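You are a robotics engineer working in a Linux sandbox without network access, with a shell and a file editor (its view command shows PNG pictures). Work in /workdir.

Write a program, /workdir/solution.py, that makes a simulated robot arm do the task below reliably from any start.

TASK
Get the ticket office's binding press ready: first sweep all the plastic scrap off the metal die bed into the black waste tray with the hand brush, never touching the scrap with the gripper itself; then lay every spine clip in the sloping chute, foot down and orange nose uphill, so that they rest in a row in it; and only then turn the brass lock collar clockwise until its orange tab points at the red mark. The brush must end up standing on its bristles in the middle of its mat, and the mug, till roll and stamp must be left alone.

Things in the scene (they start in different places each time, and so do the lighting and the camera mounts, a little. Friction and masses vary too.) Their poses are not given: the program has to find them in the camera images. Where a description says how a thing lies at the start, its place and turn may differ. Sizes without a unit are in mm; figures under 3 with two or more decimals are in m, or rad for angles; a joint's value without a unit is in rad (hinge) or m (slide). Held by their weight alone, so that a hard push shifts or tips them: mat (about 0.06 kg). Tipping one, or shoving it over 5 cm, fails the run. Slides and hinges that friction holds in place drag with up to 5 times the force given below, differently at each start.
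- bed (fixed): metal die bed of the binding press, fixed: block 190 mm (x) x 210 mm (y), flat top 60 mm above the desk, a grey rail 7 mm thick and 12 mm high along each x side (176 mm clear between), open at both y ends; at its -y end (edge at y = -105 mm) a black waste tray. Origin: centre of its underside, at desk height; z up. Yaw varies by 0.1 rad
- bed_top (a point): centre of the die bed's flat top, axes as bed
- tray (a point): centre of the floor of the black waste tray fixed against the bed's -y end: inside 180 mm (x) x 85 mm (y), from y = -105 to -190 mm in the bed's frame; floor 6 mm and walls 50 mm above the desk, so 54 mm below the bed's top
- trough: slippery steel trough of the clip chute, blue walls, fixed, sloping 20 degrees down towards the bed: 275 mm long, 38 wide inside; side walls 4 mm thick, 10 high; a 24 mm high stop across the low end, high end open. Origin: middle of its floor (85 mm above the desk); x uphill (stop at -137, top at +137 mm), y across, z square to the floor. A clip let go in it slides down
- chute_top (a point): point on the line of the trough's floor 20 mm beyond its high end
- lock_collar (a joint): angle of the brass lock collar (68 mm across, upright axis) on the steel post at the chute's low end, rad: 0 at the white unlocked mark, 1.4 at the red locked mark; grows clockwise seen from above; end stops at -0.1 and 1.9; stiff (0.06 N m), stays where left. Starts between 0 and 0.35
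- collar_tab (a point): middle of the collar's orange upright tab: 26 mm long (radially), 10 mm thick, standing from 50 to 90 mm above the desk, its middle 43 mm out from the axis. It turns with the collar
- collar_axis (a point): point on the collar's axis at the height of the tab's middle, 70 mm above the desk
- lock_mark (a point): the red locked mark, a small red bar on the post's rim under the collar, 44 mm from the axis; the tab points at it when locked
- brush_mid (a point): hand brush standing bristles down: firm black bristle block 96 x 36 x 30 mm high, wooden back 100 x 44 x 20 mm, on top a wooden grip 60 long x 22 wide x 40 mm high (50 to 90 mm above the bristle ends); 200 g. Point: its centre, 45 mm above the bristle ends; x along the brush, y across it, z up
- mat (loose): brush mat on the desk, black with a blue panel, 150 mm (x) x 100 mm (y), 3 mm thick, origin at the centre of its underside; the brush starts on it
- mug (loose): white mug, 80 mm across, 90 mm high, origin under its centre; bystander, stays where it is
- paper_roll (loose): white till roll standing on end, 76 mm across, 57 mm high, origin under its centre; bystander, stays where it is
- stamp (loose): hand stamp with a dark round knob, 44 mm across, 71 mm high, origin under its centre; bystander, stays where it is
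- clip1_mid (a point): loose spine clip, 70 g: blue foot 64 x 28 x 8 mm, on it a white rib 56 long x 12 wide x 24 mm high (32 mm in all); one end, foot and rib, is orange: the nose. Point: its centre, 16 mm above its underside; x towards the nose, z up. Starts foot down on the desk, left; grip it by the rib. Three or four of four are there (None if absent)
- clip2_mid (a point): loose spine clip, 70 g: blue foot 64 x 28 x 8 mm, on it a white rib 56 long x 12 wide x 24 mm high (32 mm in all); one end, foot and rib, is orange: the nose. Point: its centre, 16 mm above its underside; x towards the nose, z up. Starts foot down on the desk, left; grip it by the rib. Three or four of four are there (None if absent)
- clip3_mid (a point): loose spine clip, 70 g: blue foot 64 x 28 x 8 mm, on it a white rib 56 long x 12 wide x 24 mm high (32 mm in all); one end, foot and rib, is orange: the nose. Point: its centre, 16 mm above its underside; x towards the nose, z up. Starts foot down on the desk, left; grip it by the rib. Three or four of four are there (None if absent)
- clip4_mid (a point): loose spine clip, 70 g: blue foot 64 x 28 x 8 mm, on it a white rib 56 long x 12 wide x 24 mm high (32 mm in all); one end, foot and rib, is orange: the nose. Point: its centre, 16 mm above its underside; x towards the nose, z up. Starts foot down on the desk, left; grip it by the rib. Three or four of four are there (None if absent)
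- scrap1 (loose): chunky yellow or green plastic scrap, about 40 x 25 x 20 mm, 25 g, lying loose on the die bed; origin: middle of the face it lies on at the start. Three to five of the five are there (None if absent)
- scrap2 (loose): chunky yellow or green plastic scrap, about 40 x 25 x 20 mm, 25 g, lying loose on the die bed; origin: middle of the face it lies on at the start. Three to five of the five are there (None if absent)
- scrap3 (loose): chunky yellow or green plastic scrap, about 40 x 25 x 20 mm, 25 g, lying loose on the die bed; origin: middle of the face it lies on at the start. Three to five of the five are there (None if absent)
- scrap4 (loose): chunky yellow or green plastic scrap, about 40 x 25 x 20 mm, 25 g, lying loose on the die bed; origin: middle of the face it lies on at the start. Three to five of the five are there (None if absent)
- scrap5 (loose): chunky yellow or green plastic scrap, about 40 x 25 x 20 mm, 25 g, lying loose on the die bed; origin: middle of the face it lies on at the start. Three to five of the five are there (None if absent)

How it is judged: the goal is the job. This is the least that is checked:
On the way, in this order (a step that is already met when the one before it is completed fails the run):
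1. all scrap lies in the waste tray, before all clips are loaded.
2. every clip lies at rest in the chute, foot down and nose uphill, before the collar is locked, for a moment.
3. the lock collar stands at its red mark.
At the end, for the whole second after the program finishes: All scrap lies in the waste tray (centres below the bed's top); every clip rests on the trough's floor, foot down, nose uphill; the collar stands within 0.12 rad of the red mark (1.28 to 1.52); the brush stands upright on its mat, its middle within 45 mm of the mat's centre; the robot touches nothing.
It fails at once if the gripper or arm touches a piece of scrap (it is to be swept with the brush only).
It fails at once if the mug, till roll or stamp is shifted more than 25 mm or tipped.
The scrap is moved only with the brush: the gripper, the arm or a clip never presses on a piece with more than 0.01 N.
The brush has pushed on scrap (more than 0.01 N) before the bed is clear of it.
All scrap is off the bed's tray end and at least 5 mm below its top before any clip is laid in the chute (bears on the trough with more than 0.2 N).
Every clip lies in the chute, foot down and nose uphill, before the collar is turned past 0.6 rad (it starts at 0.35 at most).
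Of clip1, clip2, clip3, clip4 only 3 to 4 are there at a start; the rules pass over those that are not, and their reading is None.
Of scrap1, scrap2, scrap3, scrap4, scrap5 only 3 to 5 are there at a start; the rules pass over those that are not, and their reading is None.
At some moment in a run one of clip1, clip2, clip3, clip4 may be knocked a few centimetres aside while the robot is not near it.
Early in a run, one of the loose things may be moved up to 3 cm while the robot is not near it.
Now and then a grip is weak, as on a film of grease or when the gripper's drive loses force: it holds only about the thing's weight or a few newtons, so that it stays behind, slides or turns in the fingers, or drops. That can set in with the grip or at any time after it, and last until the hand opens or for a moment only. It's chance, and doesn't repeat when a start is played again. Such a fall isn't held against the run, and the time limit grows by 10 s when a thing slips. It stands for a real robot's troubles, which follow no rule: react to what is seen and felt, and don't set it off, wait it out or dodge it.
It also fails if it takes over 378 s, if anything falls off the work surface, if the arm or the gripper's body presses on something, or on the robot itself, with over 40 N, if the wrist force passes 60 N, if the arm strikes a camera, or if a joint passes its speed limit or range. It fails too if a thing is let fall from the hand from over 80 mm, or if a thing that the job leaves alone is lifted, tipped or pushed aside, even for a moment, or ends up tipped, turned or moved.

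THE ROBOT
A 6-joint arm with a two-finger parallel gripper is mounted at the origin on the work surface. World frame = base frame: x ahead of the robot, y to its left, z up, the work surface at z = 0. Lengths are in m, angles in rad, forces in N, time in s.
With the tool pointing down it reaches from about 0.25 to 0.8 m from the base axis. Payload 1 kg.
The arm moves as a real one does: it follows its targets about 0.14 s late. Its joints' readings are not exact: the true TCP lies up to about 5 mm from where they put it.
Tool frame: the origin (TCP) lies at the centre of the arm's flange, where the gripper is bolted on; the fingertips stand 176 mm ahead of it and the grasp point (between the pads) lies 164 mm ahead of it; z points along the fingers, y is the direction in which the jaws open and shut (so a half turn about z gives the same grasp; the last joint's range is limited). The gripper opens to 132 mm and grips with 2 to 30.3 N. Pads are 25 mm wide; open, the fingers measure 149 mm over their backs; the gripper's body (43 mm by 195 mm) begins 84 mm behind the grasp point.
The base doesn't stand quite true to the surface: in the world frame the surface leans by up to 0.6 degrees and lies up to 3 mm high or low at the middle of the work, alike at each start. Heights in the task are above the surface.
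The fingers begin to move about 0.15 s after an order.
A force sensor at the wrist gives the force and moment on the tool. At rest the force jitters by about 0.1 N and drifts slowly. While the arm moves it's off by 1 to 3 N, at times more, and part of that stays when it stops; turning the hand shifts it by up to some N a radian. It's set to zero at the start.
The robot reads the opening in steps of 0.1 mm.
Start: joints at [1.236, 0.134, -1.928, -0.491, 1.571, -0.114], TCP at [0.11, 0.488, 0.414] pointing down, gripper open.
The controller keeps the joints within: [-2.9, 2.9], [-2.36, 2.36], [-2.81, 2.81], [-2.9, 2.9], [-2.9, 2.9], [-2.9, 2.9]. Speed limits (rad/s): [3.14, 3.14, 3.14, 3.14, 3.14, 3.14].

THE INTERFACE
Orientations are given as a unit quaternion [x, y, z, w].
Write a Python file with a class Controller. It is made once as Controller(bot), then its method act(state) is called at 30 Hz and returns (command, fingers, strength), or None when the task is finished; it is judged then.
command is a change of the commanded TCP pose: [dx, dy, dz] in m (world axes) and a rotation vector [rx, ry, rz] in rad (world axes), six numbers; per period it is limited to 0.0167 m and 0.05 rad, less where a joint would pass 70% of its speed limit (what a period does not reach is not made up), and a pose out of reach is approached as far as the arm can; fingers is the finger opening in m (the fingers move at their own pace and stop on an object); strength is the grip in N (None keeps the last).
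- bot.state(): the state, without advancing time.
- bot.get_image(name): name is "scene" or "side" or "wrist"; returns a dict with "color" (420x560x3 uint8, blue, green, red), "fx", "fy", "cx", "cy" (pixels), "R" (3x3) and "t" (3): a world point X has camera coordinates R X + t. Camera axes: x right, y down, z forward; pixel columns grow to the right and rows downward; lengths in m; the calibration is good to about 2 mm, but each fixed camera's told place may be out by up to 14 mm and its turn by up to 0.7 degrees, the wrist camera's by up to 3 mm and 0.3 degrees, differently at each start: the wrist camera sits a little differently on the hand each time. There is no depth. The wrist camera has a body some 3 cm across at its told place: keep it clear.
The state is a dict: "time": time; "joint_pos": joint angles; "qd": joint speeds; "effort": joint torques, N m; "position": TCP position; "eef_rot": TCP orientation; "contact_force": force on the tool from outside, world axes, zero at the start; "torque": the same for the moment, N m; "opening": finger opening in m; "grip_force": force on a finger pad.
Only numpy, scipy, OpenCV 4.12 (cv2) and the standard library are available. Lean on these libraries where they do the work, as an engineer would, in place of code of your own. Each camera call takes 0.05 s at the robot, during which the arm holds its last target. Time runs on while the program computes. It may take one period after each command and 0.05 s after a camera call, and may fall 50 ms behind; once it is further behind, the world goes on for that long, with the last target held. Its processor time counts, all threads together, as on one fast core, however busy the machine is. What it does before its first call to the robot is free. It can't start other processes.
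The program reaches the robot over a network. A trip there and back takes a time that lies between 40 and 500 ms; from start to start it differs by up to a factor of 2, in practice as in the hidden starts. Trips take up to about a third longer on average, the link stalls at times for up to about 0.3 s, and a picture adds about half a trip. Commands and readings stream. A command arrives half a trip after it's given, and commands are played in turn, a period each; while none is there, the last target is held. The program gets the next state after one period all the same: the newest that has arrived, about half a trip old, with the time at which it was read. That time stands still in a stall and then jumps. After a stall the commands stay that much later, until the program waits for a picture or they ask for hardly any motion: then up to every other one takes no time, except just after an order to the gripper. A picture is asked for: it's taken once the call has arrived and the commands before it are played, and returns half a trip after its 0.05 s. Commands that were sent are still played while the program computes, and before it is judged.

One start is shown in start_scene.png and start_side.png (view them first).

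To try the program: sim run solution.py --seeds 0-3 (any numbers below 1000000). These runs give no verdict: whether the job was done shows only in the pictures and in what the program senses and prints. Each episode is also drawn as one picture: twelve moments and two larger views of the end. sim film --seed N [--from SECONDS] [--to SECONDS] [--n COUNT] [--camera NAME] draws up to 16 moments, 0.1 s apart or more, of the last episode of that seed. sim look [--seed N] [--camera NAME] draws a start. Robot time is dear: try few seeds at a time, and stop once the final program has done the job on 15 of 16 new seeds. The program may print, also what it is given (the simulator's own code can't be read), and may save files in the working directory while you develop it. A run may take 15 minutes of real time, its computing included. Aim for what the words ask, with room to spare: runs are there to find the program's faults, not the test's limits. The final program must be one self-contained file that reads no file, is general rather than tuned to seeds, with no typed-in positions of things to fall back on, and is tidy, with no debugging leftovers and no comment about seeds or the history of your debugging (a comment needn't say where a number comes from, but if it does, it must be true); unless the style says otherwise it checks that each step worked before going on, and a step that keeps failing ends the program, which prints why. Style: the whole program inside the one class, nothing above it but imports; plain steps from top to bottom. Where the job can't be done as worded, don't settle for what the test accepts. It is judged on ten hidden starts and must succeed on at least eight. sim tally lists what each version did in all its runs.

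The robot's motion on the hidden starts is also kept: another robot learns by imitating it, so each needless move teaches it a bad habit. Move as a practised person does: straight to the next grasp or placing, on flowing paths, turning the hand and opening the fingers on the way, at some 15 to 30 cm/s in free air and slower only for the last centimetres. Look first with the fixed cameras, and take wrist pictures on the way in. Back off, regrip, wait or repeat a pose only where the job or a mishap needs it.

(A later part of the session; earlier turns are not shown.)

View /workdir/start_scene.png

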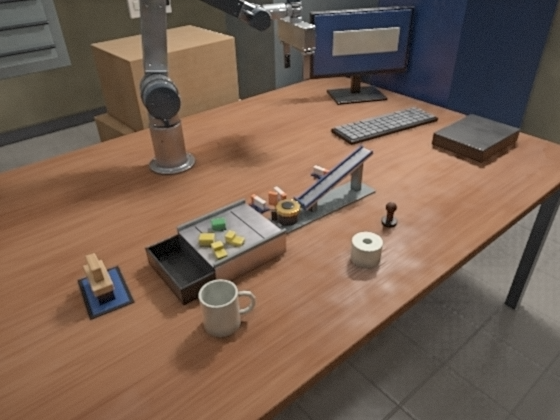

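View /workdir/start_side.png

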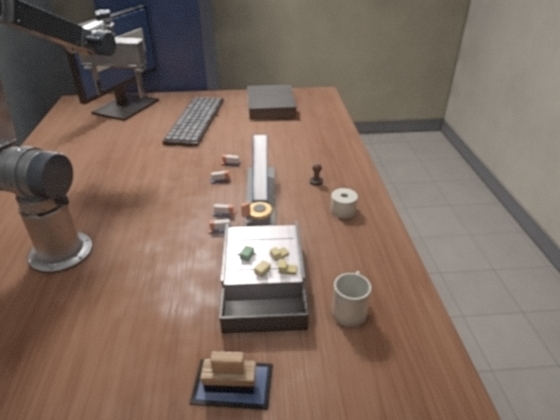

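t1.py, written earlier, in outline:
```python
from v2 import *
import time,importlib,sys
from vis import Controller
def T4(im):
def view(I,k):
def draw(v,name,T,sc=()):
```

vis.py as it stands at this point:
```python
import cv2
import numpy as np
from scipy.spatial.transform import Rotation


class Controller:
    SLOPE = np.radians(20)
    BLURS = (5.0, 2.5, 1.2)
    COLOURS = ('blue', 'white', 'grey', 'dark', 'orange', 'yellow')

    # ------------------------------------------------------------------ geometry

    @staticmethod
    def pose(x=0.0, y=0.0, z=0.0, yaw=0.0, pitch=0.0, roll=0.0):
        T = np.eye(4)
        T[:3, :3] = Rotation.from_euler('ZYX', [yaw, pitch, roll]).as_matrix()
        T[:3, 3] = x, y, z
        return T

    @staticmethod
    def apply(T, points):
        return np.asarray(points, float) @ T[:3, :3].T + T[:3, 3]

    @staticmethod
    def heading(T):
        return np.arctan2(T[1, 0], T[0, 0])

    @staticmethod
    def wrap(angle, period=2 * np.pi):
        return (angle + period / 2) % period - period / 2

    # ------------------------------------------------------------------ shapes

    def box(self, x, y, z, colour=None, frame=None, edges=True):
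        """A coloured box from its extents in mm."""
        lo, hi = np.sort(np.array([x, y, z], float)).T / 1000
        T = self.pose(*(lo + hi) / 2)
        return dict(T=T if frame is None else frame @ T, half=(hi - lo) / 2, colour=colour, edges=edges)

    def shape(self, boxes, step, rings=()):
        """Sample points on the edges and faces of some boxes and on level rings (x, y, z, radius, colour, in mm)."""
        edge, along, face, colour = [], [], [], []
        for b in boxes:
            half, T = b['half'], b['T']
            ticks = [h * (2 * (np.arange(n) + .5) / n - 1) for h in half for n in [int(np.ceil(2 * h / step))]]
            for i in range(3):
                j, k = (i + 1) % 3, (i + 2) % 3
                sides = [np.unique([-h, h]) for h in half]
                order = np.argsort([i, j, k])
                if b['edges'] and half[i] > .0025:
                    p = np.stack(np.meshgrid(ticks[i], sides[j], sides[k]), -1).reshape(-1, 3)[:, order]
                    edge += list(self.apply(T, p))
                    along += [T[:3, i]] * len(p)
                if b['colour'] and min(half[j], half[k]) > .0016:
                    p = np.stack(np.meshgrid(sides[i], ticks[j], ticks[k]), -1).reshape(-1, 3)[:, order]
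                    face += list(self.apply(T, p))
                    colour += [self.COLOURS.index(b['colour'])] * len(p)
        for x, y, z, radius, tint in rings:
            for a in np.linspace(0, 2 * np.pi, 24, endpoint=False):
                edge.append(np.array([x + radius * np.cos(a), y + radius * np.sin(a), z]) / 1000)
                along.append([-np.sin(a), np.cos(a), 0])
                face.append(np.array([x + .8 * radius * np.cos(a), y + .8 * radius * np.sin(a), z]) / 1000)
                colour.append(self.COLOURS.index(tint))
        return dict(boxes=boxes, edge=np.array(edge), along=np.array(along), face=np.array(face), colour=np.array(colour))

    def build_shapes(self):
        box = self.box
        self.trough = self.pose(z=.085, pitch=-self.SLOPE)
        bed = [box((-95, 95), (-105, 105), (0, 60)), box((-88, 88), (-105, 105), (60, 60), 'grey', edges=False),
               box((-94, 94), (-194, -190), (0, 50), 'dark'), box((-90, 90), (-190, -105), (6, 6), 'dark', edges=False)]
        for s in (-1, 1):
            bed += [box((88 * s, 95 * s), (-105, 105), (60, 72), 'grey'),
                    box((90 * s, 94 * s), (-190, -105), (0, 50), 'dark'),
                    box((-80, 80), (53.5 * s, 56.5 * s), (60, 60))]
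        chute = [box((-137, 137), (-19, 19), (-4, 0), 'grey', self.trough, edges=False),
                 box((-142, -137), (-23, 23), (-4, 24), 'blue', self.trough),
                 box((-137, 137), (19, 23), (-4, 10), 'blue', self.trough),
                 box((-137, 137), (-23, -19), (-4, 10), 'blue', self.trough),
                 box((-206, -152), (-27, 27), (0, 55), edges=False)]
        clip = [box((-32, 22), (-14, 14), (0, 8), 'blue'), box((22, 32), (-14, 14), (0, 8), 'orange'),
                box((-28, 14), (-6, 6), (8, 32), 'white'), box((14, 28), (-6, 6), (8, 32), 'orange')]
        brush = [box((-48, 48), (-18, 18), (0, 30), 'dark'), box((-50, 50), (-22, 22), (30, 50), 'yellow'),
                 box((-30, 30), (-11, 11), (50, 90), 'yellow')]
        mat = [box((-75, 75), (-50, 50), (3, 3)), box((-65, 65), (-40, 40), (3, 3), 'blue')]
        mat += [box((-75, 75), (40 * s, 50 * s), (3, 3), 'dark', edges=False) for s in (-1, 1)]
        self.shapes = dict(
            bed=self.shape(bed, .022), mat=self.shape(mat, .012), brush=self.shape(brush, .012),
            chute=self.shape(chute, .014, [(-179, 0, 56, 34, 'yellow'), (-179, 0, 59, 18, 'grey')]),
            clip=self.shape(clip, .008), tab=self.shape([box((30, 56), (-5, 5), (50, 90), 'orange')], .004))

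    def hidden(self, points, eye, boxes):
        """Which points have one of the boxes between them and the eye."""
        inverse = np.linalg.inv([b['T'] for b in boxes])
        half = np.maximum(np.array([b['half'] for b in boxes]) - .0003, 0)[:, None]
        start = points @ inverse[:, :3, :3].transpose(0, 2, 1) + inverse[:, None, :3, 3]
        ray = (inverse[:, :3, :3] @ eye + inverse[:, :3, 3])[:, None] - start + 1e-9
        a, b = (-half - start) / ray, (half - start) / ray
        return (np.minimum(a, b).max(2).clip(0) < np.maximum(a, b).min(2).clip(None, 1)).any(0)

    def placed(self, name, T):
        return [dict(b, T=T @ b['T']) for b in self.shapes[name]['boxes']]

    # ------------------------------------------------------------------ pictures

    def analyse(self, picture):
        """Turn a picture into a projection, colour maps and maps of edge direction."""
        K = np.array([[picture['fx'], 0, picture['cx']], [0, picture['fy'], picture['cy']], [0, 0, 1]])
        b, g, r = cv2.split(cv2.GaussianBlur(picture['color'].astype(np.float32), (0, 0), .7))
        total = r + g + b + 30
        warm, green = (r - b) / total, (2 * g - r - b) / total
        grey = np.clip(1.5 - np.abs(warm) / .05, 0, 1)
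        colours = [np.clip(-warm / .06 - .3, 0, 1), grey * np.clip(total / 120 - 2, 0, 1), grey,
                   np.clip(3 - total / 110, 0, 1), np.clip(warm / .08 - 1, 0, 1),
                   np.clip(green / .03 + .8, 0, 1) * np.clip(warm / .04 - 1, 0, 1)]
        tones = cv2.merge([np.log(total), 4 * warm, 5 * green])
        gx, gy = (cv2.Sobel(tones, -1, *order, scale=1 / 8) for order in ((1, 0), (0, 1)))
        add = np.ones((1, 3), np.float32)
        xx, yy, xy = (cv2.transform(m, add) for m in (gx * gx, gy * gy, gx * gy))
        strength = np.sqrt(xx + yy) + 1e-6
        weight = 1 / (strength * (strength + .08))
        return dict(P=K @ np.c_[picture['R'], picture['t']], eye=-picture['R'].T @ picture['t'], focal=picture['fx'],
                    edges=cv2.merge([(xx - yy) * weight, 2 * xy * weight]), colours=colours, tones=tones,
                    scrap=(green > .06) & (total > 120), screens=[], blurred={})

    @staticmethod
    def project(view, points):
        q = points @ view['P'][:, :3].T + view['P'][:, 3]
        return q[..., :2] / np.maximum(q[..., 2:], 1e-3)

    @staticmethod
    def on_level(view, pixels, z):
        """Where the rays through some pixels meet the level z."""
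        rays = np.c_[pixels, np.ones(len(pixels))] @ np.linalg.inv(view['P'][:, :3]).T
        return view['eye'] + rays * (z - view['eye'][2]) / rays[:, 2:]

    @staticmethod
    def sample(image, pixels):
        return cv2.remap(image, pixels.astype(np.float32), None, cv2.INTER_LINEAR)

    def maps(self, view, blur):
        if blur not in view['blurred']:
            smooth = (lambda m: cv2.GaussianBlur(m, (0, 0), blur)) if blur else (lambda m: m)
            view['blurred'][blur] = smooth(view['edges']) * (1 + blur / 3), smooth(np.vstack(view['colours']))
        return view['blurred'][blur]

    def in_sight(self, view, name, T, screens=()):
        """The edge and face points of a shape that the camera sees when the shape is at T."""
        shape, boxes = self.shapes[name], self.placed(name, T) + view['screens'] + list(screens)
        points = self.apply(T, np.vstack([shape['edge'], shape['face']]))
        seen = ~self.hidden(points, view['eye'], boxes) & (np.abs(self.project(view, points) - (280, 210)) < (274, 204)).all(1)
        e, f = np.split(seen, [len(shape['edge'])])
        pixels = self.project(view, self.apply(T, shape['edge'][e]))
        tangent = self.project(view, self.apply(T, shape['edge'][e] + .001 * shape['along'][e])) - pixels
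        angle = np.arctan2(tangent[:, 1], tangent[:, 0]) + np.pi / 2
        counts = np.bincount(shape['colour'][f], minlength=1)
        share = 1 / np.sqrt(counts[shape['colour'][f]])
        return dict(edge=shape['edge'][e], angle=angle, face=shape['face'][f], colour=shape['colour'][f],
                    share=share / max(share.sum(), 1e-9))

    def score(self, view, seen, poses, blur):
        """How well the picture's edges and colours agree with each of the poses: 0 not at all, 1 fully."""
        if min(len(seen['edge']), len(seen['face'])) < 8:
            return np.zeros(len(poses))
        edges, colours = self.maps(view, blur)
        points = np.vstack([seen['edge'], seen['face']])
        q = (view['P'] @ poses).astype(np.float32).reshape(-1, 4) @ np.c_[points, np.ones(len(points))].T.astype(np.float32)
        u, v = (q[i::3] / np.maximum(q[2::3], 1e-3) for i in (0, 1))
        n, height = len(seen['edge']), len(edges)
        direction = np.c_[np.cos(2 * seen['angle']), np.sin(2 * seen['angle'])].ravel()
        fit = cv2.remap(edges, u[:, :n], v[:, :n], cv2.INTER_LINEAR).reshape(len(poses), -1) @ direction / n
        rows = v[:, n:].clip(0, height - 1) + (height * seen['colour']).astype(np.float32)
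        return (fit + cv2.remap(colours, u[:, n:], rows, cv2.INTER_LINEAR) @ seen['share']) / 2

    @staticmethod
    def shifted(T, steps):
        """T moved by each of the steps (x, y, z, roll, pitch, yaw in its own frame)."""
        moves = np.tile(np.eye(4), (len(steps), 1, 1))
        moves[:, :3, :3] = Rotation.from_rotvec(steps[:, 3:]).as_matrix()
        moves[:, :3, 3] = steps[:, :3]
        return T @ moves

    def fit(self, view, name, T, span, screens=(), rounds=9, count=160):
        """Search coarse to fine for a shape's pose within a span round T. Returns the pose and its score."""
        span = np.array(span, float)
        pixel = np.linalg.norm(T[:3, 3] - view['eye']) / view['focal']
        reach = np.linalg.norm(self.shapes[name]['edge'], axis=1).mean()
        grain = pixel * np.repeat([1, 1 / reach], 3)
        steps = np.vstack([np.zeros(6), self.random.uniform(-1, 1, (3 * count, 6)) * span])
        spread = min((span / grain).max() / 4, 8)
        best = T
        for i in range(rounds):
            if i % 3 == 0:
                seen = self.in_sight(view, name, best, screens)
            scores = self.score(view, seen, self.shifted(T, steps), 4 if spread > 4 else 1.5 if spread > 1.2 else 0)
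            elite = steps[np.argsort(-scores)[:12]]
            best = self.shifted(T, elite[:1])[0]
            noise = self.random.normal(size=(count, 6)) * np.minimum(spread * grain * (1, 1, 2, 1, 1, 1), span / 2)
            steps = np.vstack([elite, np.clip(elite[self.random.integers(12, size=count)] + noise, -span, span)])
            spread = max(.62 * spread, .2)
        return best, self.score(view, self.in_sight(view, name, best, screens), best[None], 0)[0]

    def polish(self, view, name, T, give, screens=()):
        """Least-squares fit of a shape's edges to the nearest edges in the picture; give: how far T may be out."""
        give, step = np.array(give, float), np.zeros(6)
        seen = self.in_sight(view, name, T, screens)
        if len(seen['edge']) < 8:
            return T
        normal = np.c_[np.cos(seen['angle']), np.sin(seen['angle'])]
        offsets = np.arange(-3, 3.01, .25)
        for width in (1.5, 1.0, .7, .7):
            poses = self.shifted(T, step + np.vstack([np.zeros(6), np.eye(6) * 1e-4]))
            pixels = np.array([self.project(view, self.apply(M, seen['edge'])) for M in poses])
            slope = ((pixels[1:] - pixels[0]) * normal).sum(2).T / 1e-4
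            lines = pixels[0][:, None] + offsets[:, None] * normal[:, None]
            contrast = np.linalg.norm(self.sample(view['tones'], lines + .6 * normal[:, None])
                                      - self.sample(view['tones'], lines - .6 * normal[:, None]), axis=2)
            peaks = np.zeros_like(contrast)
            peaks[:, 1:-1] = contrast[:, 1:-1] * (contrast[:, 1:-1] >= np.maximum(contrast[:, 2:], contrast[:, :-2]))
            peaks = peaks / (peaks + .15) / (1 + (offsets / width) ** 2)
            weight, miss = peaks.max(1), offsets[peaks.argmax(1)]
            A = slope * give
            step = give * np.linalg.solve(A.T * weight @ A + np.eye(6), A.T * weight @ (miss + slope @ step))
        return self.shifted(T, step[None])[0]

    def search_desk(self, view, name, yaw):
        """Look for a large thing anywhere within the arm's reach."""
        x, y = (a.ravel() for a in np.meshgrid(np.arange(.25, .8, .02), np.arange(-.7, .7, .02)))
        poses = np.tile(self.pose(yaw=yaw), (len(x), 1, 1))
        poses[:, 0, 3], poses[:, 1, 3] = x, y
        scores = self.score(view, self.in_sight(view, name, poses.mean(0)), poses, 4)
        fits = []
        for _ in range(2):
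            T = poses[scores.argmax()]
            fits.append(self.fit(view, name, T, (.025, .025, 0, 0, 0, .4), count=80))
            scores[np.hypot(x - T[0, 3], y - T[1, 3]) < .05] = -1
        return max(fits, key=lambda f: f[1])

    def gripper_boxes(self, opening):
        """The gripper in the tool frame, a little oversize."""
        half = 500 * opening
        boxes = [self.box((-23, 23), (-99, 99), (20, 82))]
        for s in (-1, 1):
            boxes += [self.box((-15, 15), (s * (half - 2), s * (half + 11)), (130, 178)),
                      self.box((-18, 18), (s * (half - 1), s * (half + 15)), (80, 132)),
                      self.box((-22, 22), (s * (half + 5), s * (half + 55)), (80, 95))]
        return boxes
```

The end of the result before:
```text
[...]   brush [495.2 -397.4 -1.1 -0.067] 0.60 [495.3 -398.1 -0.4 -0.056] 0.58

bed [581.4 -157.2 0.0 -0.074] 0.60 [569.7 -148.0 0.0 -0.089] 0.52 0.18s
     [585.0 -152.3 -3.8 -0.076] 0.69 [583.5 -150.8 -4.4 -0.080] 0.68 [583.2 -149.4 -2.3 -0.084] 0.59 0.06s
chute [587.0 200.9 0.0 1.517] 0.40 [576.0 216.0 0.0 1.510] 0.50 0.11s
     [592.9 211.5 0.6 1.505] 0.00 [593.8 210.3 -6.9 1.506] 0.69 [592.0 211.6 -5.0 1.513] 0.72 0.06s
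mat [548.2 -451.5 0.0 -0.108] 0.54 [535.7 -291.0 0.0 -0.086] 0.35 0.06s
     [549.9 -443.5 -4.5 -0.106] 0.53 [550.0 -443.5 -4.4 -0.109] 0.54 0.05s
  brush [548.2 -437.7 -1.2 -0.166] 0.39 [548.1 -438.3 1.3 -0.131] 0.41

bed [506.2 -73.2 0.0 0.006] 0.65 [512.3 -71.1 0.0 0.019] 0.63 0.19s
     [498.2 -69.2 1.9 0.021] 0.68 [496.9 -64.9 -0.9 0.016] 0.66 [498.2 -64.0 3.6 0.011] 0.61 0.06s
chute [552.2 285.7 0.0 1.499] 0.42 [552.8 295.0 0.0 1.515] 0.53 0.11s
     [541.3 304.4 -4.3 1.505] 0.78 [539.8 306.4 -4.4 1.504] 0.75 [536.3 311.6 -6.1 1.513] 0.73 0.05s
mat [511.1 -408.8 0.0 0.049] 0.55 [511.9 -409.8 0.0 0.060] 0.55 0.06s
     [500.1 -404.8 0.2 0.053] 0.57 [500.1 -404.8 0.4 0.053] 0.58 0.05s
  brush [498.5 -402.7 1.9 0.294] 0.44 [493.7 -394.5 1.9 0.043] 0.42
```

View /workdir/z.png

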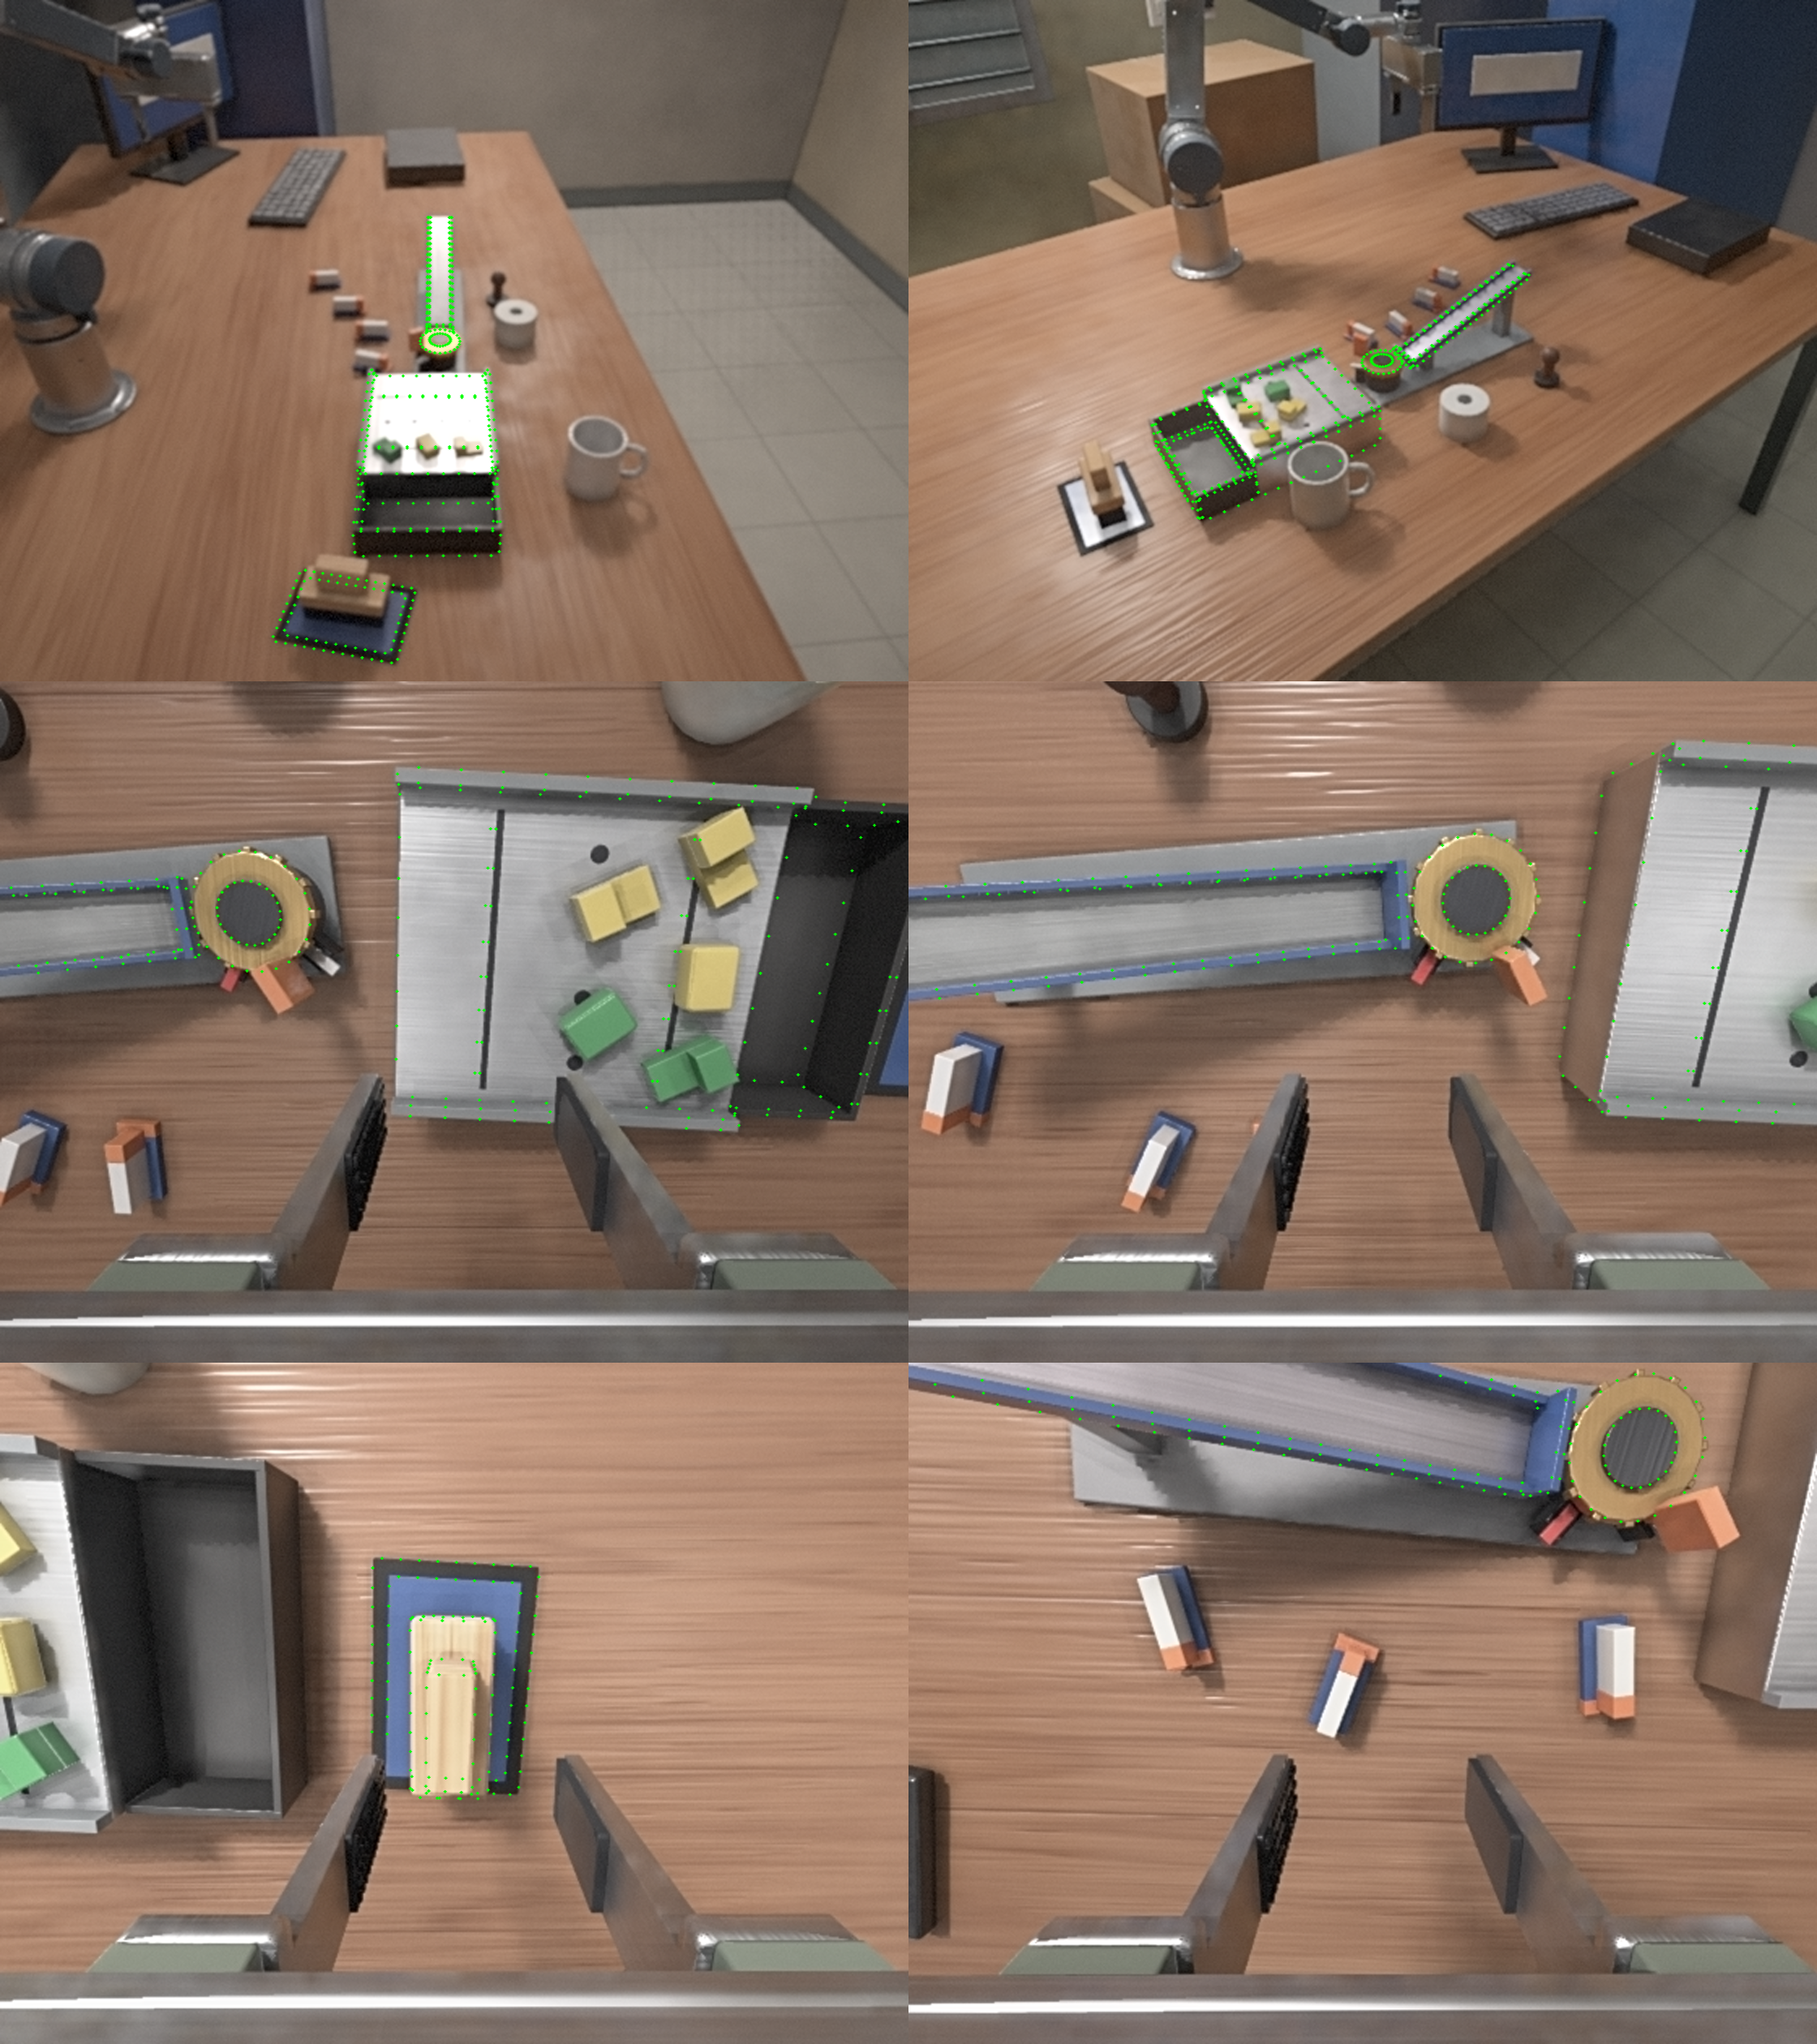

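```bash
cd /workdir; cat > t2.py <<'E'
from t1 import *
import copy
def und(im,k1,fs):
    im=dict(im); K=np.array([[im['fx'],0,im['cx']],[0,im['fy'],im['cy']],[0,0,1]]); K2=K.copy(); K2[0,0]*=fs;K2[1,1]*=fs
    m=cv2.initUndistortRectifyMap(K2,np.array([k1,0,0,0]),None,K,(560,420),cv2.CV_32FC1)
    im['color']=cv2.remap(im['color'],*m,cv2.INTER_CUBIC,borderMode=cv2.BORDER_REPLICATE); return im
init=[]
for I,_ in D:
    vs=view(I,'side'); d={}
    for name,yaw,k in [('bed',0,'bed'),('chute',np.pi/2,'collar')]:
        d[name]=C.fit(view(I,k),name,C.search_desk(vs,name,yaw)[0],(.035,.035,0,0,0,.08))[0]
    init.append(d)
pickle.dump(init,open('init.pkl','wb'))
for k1 in [-.1,-.07,-.05,-.03,0,.03]:
    S={};
    for (I,_),d in zip(D,init):
        I={k:und(v,k1,1) for k,v in I.items()}
        for name,ks in [('bed',['collar','bed','brush2']),('chute',['collar','bed'])]:
            for k in ks:
                v=view(I,k); T,s=C.fit(v,name,d[name],(.007,.007,.012,.02,.02,.03),rounds=9); T=C.polish(v,name,T,(.005,.005,.005,.02,.02,.02))
                s=C.score(v,C.in_sight(v,name,T),T[None],0)[0]
                S.setdefault((name,k),[]).append(np.r_[s*100,(T[:3,3]-d[name][:3,3])*1000,T[:2,2]*1000])
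    print(k1)
    for k in S: print('  ',k,np.round(np.mean(S[k],0),1))
E
export OMP_NUM_THREADS=1 OPENBLAS_NUM_THREADS=1; python3 t2.py
```

```text
-0.1
   ('bed', 'collar') [63.7  0.8 -3.7  5.2  1.7 -5.7]
   ('bed', 'bed') [65.3  2.1 -3.2  7.2 -1.4 14.5]
   ('bed', 'brush2') [ 54.3   2.2   3.9   6.5  11.9 -18.7]
   ('chute', 'collar') [ 72.8  -1.1   0.3  -0.3  22.9 -13.5]
   ('chute', 'bed') [ 63.9   3.    2.1  10.1   5.9 -13.6]
-0.07
   ('bed', 'collar') [65.   0.9 -2.5  5.9  6.5  6.4]
   ('bed', 'bed') [66.8  1.6 -2.5  4.2 -7.5 17.7]
   ('bed', 'brush2') [ 56.2   3.3   2.2   8.5  -0.2 -19.1]
   ('chute', 'collar') [ 73.5  -1.9   0.3  -1.4  27.8 -14.5]
   ('chute', 'bed') [ 66.2   2.1   2.6   6.2   5.6 -18.1]
-0.05
   ('bed', 'collar') [66.7  3.3 -1.3  7.5 -2.2  8.9]
   ('bed', 'bed') [67.6  0.8 -2.4  1.9  2.7 15.6]
   ('bed', 'brush2') [ 57.2   2.3   2.7   7.1   7.3 -17.7]
   ('chute', 'collar') [ 73.7  -1.4   0.4  -1.4  21.5 -17.8]
   ('chute', 'bed') [ 66.7   0.8   2.8   4.4   8.  -20.1]
-0.03
   ('bed', 'collar') [ 68.7   3.5  -1.4   9.  -12.4  25.9]
   ('bed', 'bed') [68.1  0.4 -1.3  0.5  4.6  4.1]
   ('bed', 'brush2') [ 58.5   1.1   3.    6.2   8.1 -26.1]
   ('chute', 'collar') [ 73.8  -1.9  -0.1  -3.9  20.  -12.8]
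   ('chute', 'bed') [ 67.5  -0.4   3.9  -0.3   2.4 -17.9]
0
   ('bed', 'collar') [69.1  0.8 -2.3  1.8  4.4 13.5]
   ('bed', 'bed') [68.8 -0.6  0.  -1.7 11.1  2.1]
   ('bed', 'brush2') [ 58.6  -1.2   3.   -0.   15.8 -12.1]
   ('chute', 'collar') [73.9 -1.6 -0.3 -6.1 10.1 -8.4]
   ('chute', 'bed') [ 68.1  -2.6   4.7  -6.2   4.3 -11.1]
0.03
   ('bed', 'collar') [69.1 -0.6 -3.5 -5.3 11.3  4.6]
   ('bed', 'bed') [ 68.5  -1.7   0.7  -4.1  21.  -11.2]
   ('bed', 'brush2') [ 59.2  -2.1   2.1  -1.2  16.7 -10. ]
   ('chute', 'collar') [73.5 -1.2 -0.7 -8.3  0.6 -4.7]
   ('chute', 'bed') [ 68.4  -4.4   5.3 -11.2   1.9  -7.2]
```

```bash
cd /workdir; cat > t3.py <<'E'
from t1 import *
init=pickle.load(open('init.pkl','rb'))
L=[]
for i in [0,7]:
  for name,k,x0,y0,x1,y1 in [('bed','bed',180,20,560,290),('chute','collar',20,20,400,290)]:
    I=D[i][0]; v=view(I,k); T,s=C.fit(v,name,init[i][name],(.007,.007,.012,0,0,.03),rounds=12); 
    print(f(T,s)); T=C.polish(v,name,T,(.005,.005,.005,.0,.0,.02));print(f(T,s))
    v['img']=cv2.resize(I[k]['color'],None,fx=3,fy=3,interpolation=cv2.INTER_CUBIC)
    s=C.in_sight(v,name,T)
    for p in C.project(v,C.apply(T,s['edge'])): cv2.circle(v['img'],tuple(np.round((p*3+1)*4).astype(int).tolist()),6,(0,0,255),-1,cv2.LINE_AA,2)
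    yy=y0+(60 if i else 0)
    L.append(v['img'][yy*3:(yy+270)*3,x0*3+(0 if i==0 or name=='chute' else -90):][:,:1000])
cv2.imwrite('z.png',grid(L,2))
E
python3 t3.py
```

View /workdir/z.png

```text
[571.5 -130.2 -2.0 -0.051] 0.69
[571.4 -130.5 -1.3 -0.052] 0.69
[589.3 233.6 -9.2 1.638] 0.75
[589.5 234.0 -5.5 1.636] 0.75
[496.2 -64.8 -1.4 0.013] 0.66
[496.9 -65.0 -1.0 0.016] 0.66
[537.4 307.3 -10.5 1.507] 0.76
[538.6 306.7 -7.3 1.505] 0.76
```

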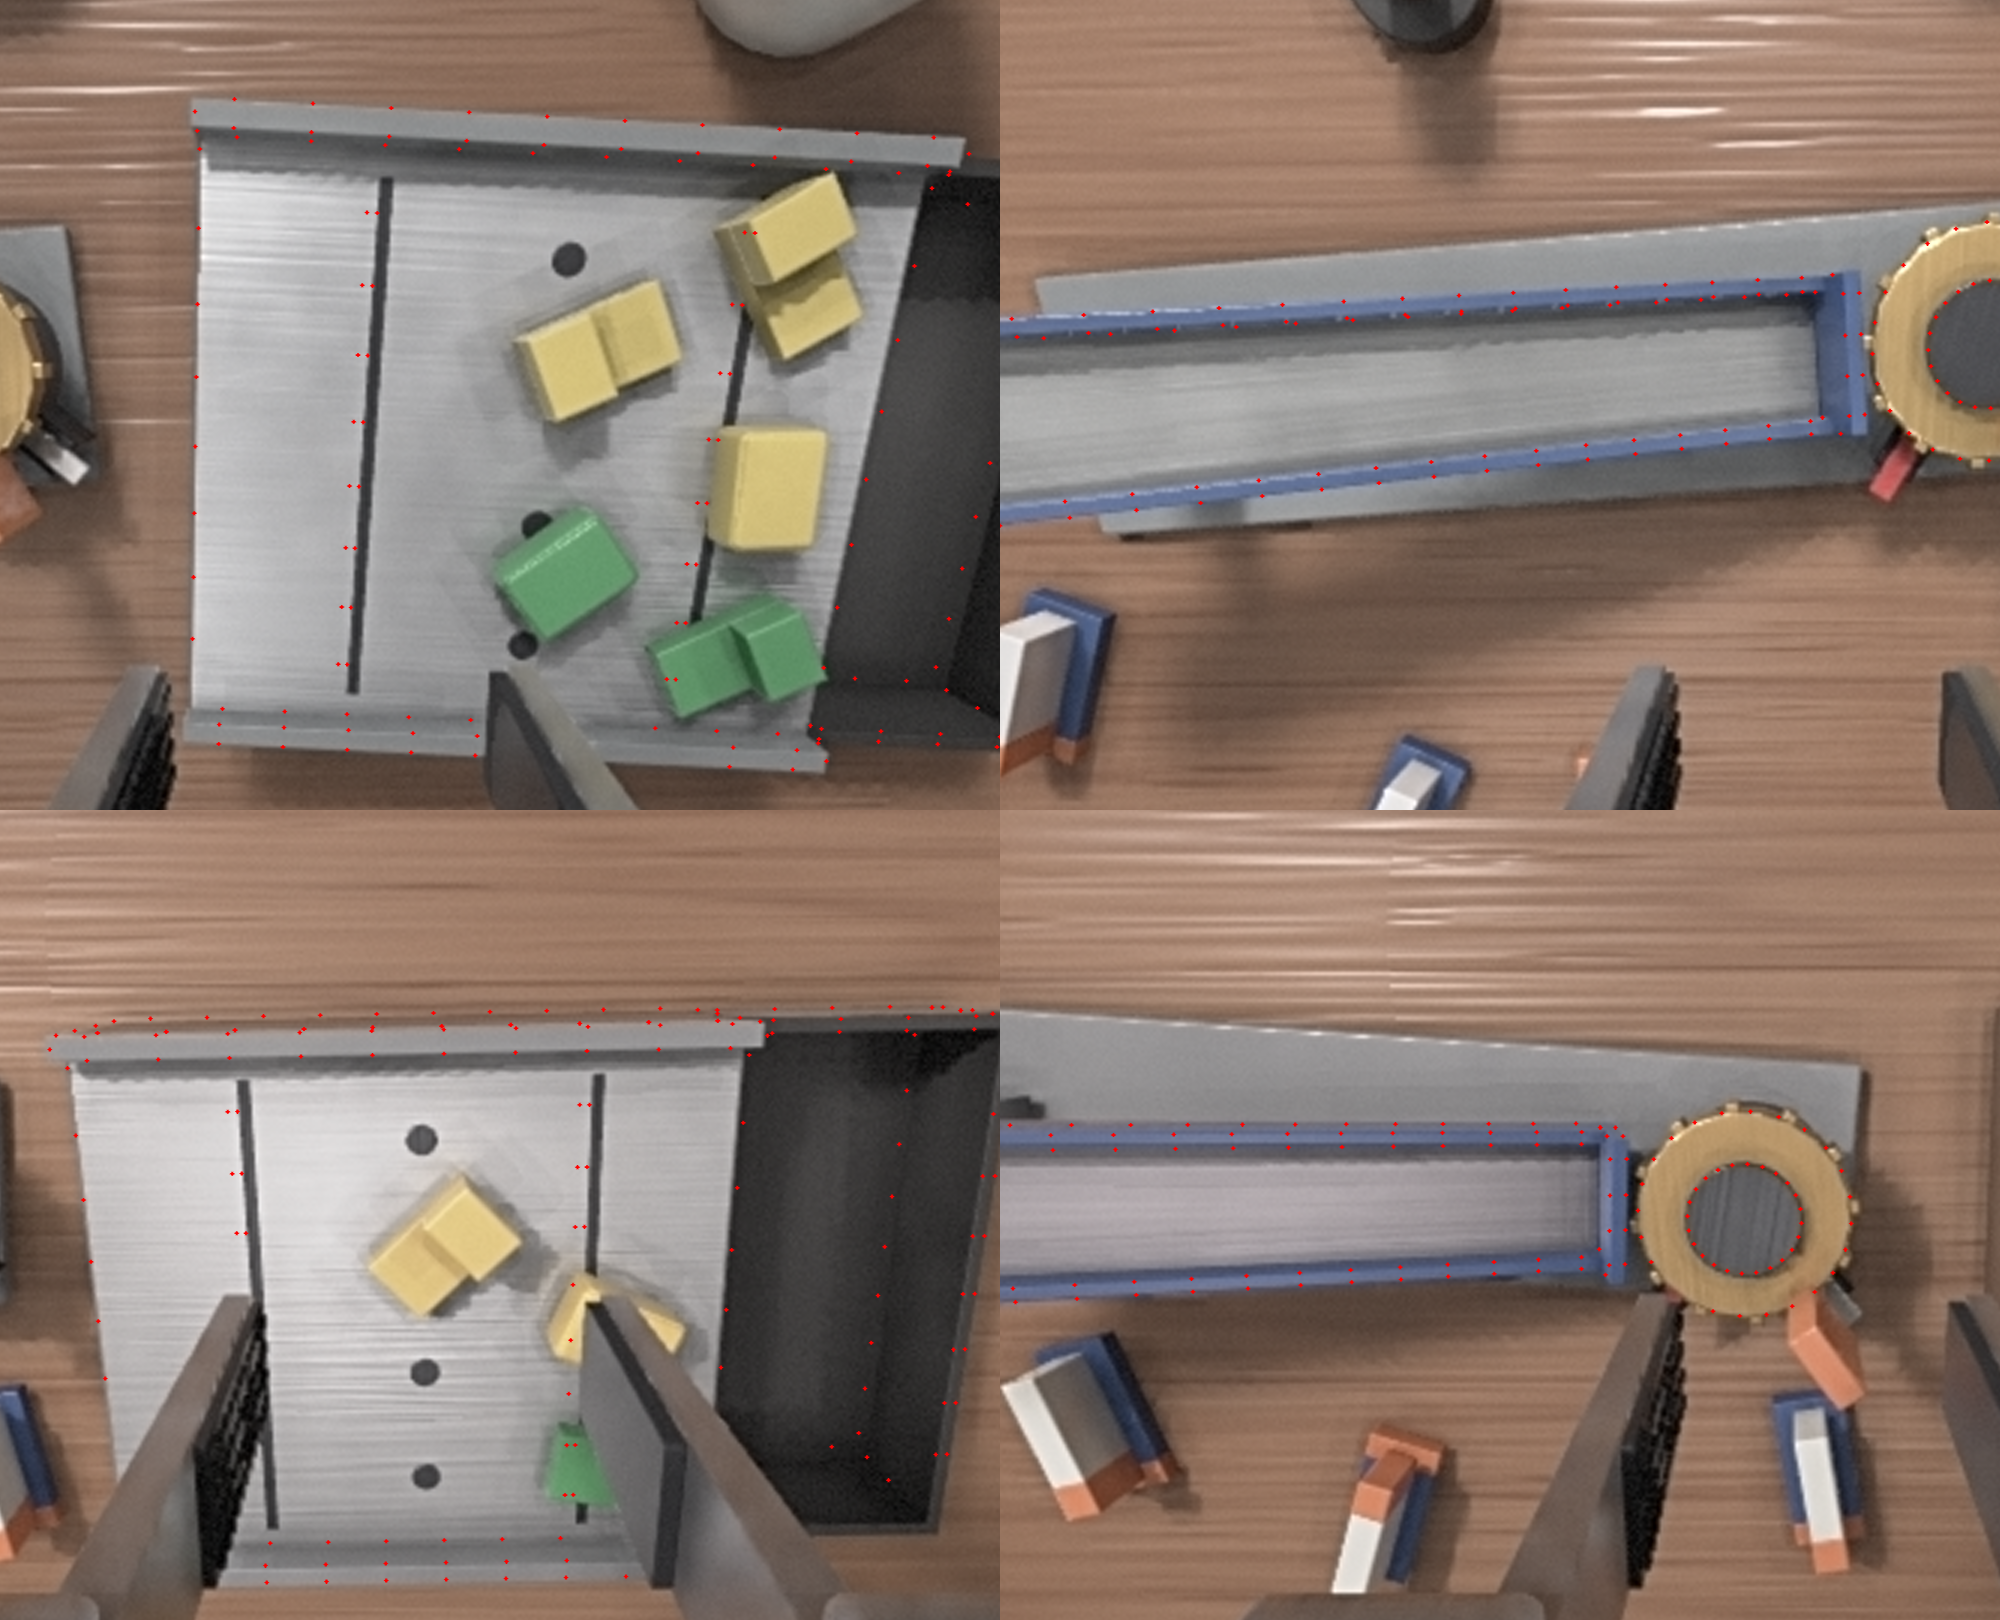

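```bash
cd /workdir; python3 - <<'E'
s=open('vis.py').read()
s=s.replace("""box((90 * s, 94 * s), (-190, -105), (0, 50), 'dark'),
                    box((-80, 80), (53.5 * s, 56.5 * s), (60, 60))]""","""box((90 * s, 94 * s), (-190, -105), (0, 50), 'dark'),
                    box((-80, 80), (53.5 * s - 5, 56.5 * s - 5), (60, 60))]""")
s+='''
    def blobs(self, view, mask, z, least):
        """Centres, on the level z, of the patches of a mask that cover at least some square metres."""
        _, _, stats, centres = cv2.connectedComponentsWithStats(mask.astype(np.uint8))
        points = self.on_level(view, centres[1:], z)
        areas = stats[1:, cv2.CC_STAT_AREA] * (np.linalg.norm(points - view['eye'], axis=1) / view['focal']) ** 2
        return [points[i] for i in np.argsort(-areas) if areas[i] > least]

    def fit_any_yaw(self, view, name, point, reach, screens=()):
        """Fit a small thing near a point, whichever way it is turned."""
        trials = [self.fit(view, name, self.pose(*point, yaw), (reach, reach, 0, 0, 0, .5), screens, rounds=3, count=50)
                  for yaw in np.arange(8) * np.pi / 4]
        trials.sort(key=lambda f: -f[1])
        return max((self.fit(view, name, T, (.008, .008, 0, 0, 0, .3), screens, rounds=6, count=80) for T, _ in trials[:3]),
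                   key=lambda f: f[1])
'''
open('vis.py','w').write(s)
E
cat > t4.py <<'E'
from t1 import *
def silhouette(v,boxes,grow):
    m=np.zeros((420,560),np.uint8)
    cs=np.array([[i,j,k] for i in(-1,1) for j in(-1,1) for k in(-1,1)])
    for b in boxes: cv2.fillConvexPoly(m,cv2.convexHull(C.project(v,C.apply(b['T'],cs*(b['half']+grow))).clip(-2000,2000).astype(np.int32)),1)
    return m>0
init=pickle.load(open('init.pkl','rb'))
L=[]
for (I,_),d in zip(D,init):
    for k in ['side','scene','clips']:
        v=view(I,k); t=time.process_time()
        if k!='clips': fx={n:C.search_desk(v,n,y)[0] for n,y in [('bed',0),('chute',np.pi/2)]}
        else: fx=d
        t=time.process_time()
        sc=C.placed('bed',fx['bed'])+C.placed('chute',fx['chute'])
        m=(v['colours'][0]>.3)&~silhouette(v,sc+v['screens'],.004)
        found=[];n=0
        for p in C.blobs(v,m,.006,6e-5):
            if not(.2<p[0]<.7 and -.1<p[1]<.55) or any(np.linalg.norm(p-T[:3,3])<.03 for T,s in found): continue
            n+=1; T,s=C.fit_any_yaw(v,'clip',[p[0],p[1],0],.022,sc)
            found.append((T,s)); draw(v,'clip',T,sc)
        print(k,'%.2fs'%(time.process_time()-t),*[f(*x) for x in sorted(found,key=lambda x:x[0][1,3])])
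        if k=='clips': d['clips']=[T for T,s in found if s>.55]
    v=view(I,'brush2'); d['mat']=C.fit(v,'mat',C.search_desk(view(I,'side'),'mat',0)[0],(.035,.035,0,0,0,.1))[0]
    print()
pickle.dump(init,open('init.pkl','wb'))
E
export OMP_NUM_THREADS=1 OPENBLAS_NUM_THREADS=1; python3 t4.py
```

```text
side 0.00s
scene 0.00s
clips 0.31s [413.5 183.5 0.0 -0.043] 0.71 [419.0 266.9 0.0 2.652] 0.67 [479.2 394.2 0.0 2.769] 0.69

side 0.00s
scene 0.00s
clips 0.40s [450.1 125.3 0.0 -2.550] 0.63 [372.5 218.8 0.0 -3.046] 0.59 [487.0 300.9 0.0 -0.397] 0.60 [410.9 367.2 0.0 -0.001] 0.64

side 0.00s
scene 0.00s
clips 0.43s [456.9 58.1 0.0 -0.245] 0.62 [379.8 226.1 0.0 0.434] 0.63 [490.8 230.7 0.0 -2.859] 0.59 [385.7 387.5 0.0 3.019] 0.65

side 0.00s
scene 0.00s
clips 0.40s [463.9 38.4 0.0 -0.368] 0.73 [464.3 132.9 0.0 3.003] 0.65 [423.1 216.5 0.0 -0.057] 0.62 [372.6 317.7 0.0 -3.120] 0.64

side 0.00s
scene 0.00s
clips 0.43s [427.4 125.5 0.0 -0.429] 0.72 [420.4 232.1 0.0 2.760] 0.64 [418.1 327.6 0.0 3.118] 0.62 [429.3 435.9 0.0 0.241] 0.63

side 0.00s
scene 0.00s
clips 0.31s [406.5 124.9 0.0 0.299] 0.72 [398.5 198.3 0.0 0.288] 0.66 [412.6 293.6 0.0 -2.919] 0.63

side 0.00s
scene 0.00s
clips 0.40s [450.2 85.5 0.0 -2.935] 0.64 [473.3 161.8 0.0 -0.067] 0.60 [437.2 264.2 0.0 0.237] 0.63 [387.6 351.0 0.0 -2.854] 0.67

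side 0.00s
scene 0.00s
clips 0.20s [410.0 100.6 0.0 -2.978] 0.73 [392.5 275.0 0.0 -0.328] 0.71 [433.2 382.4 0.0 -2.876] 0.68
```

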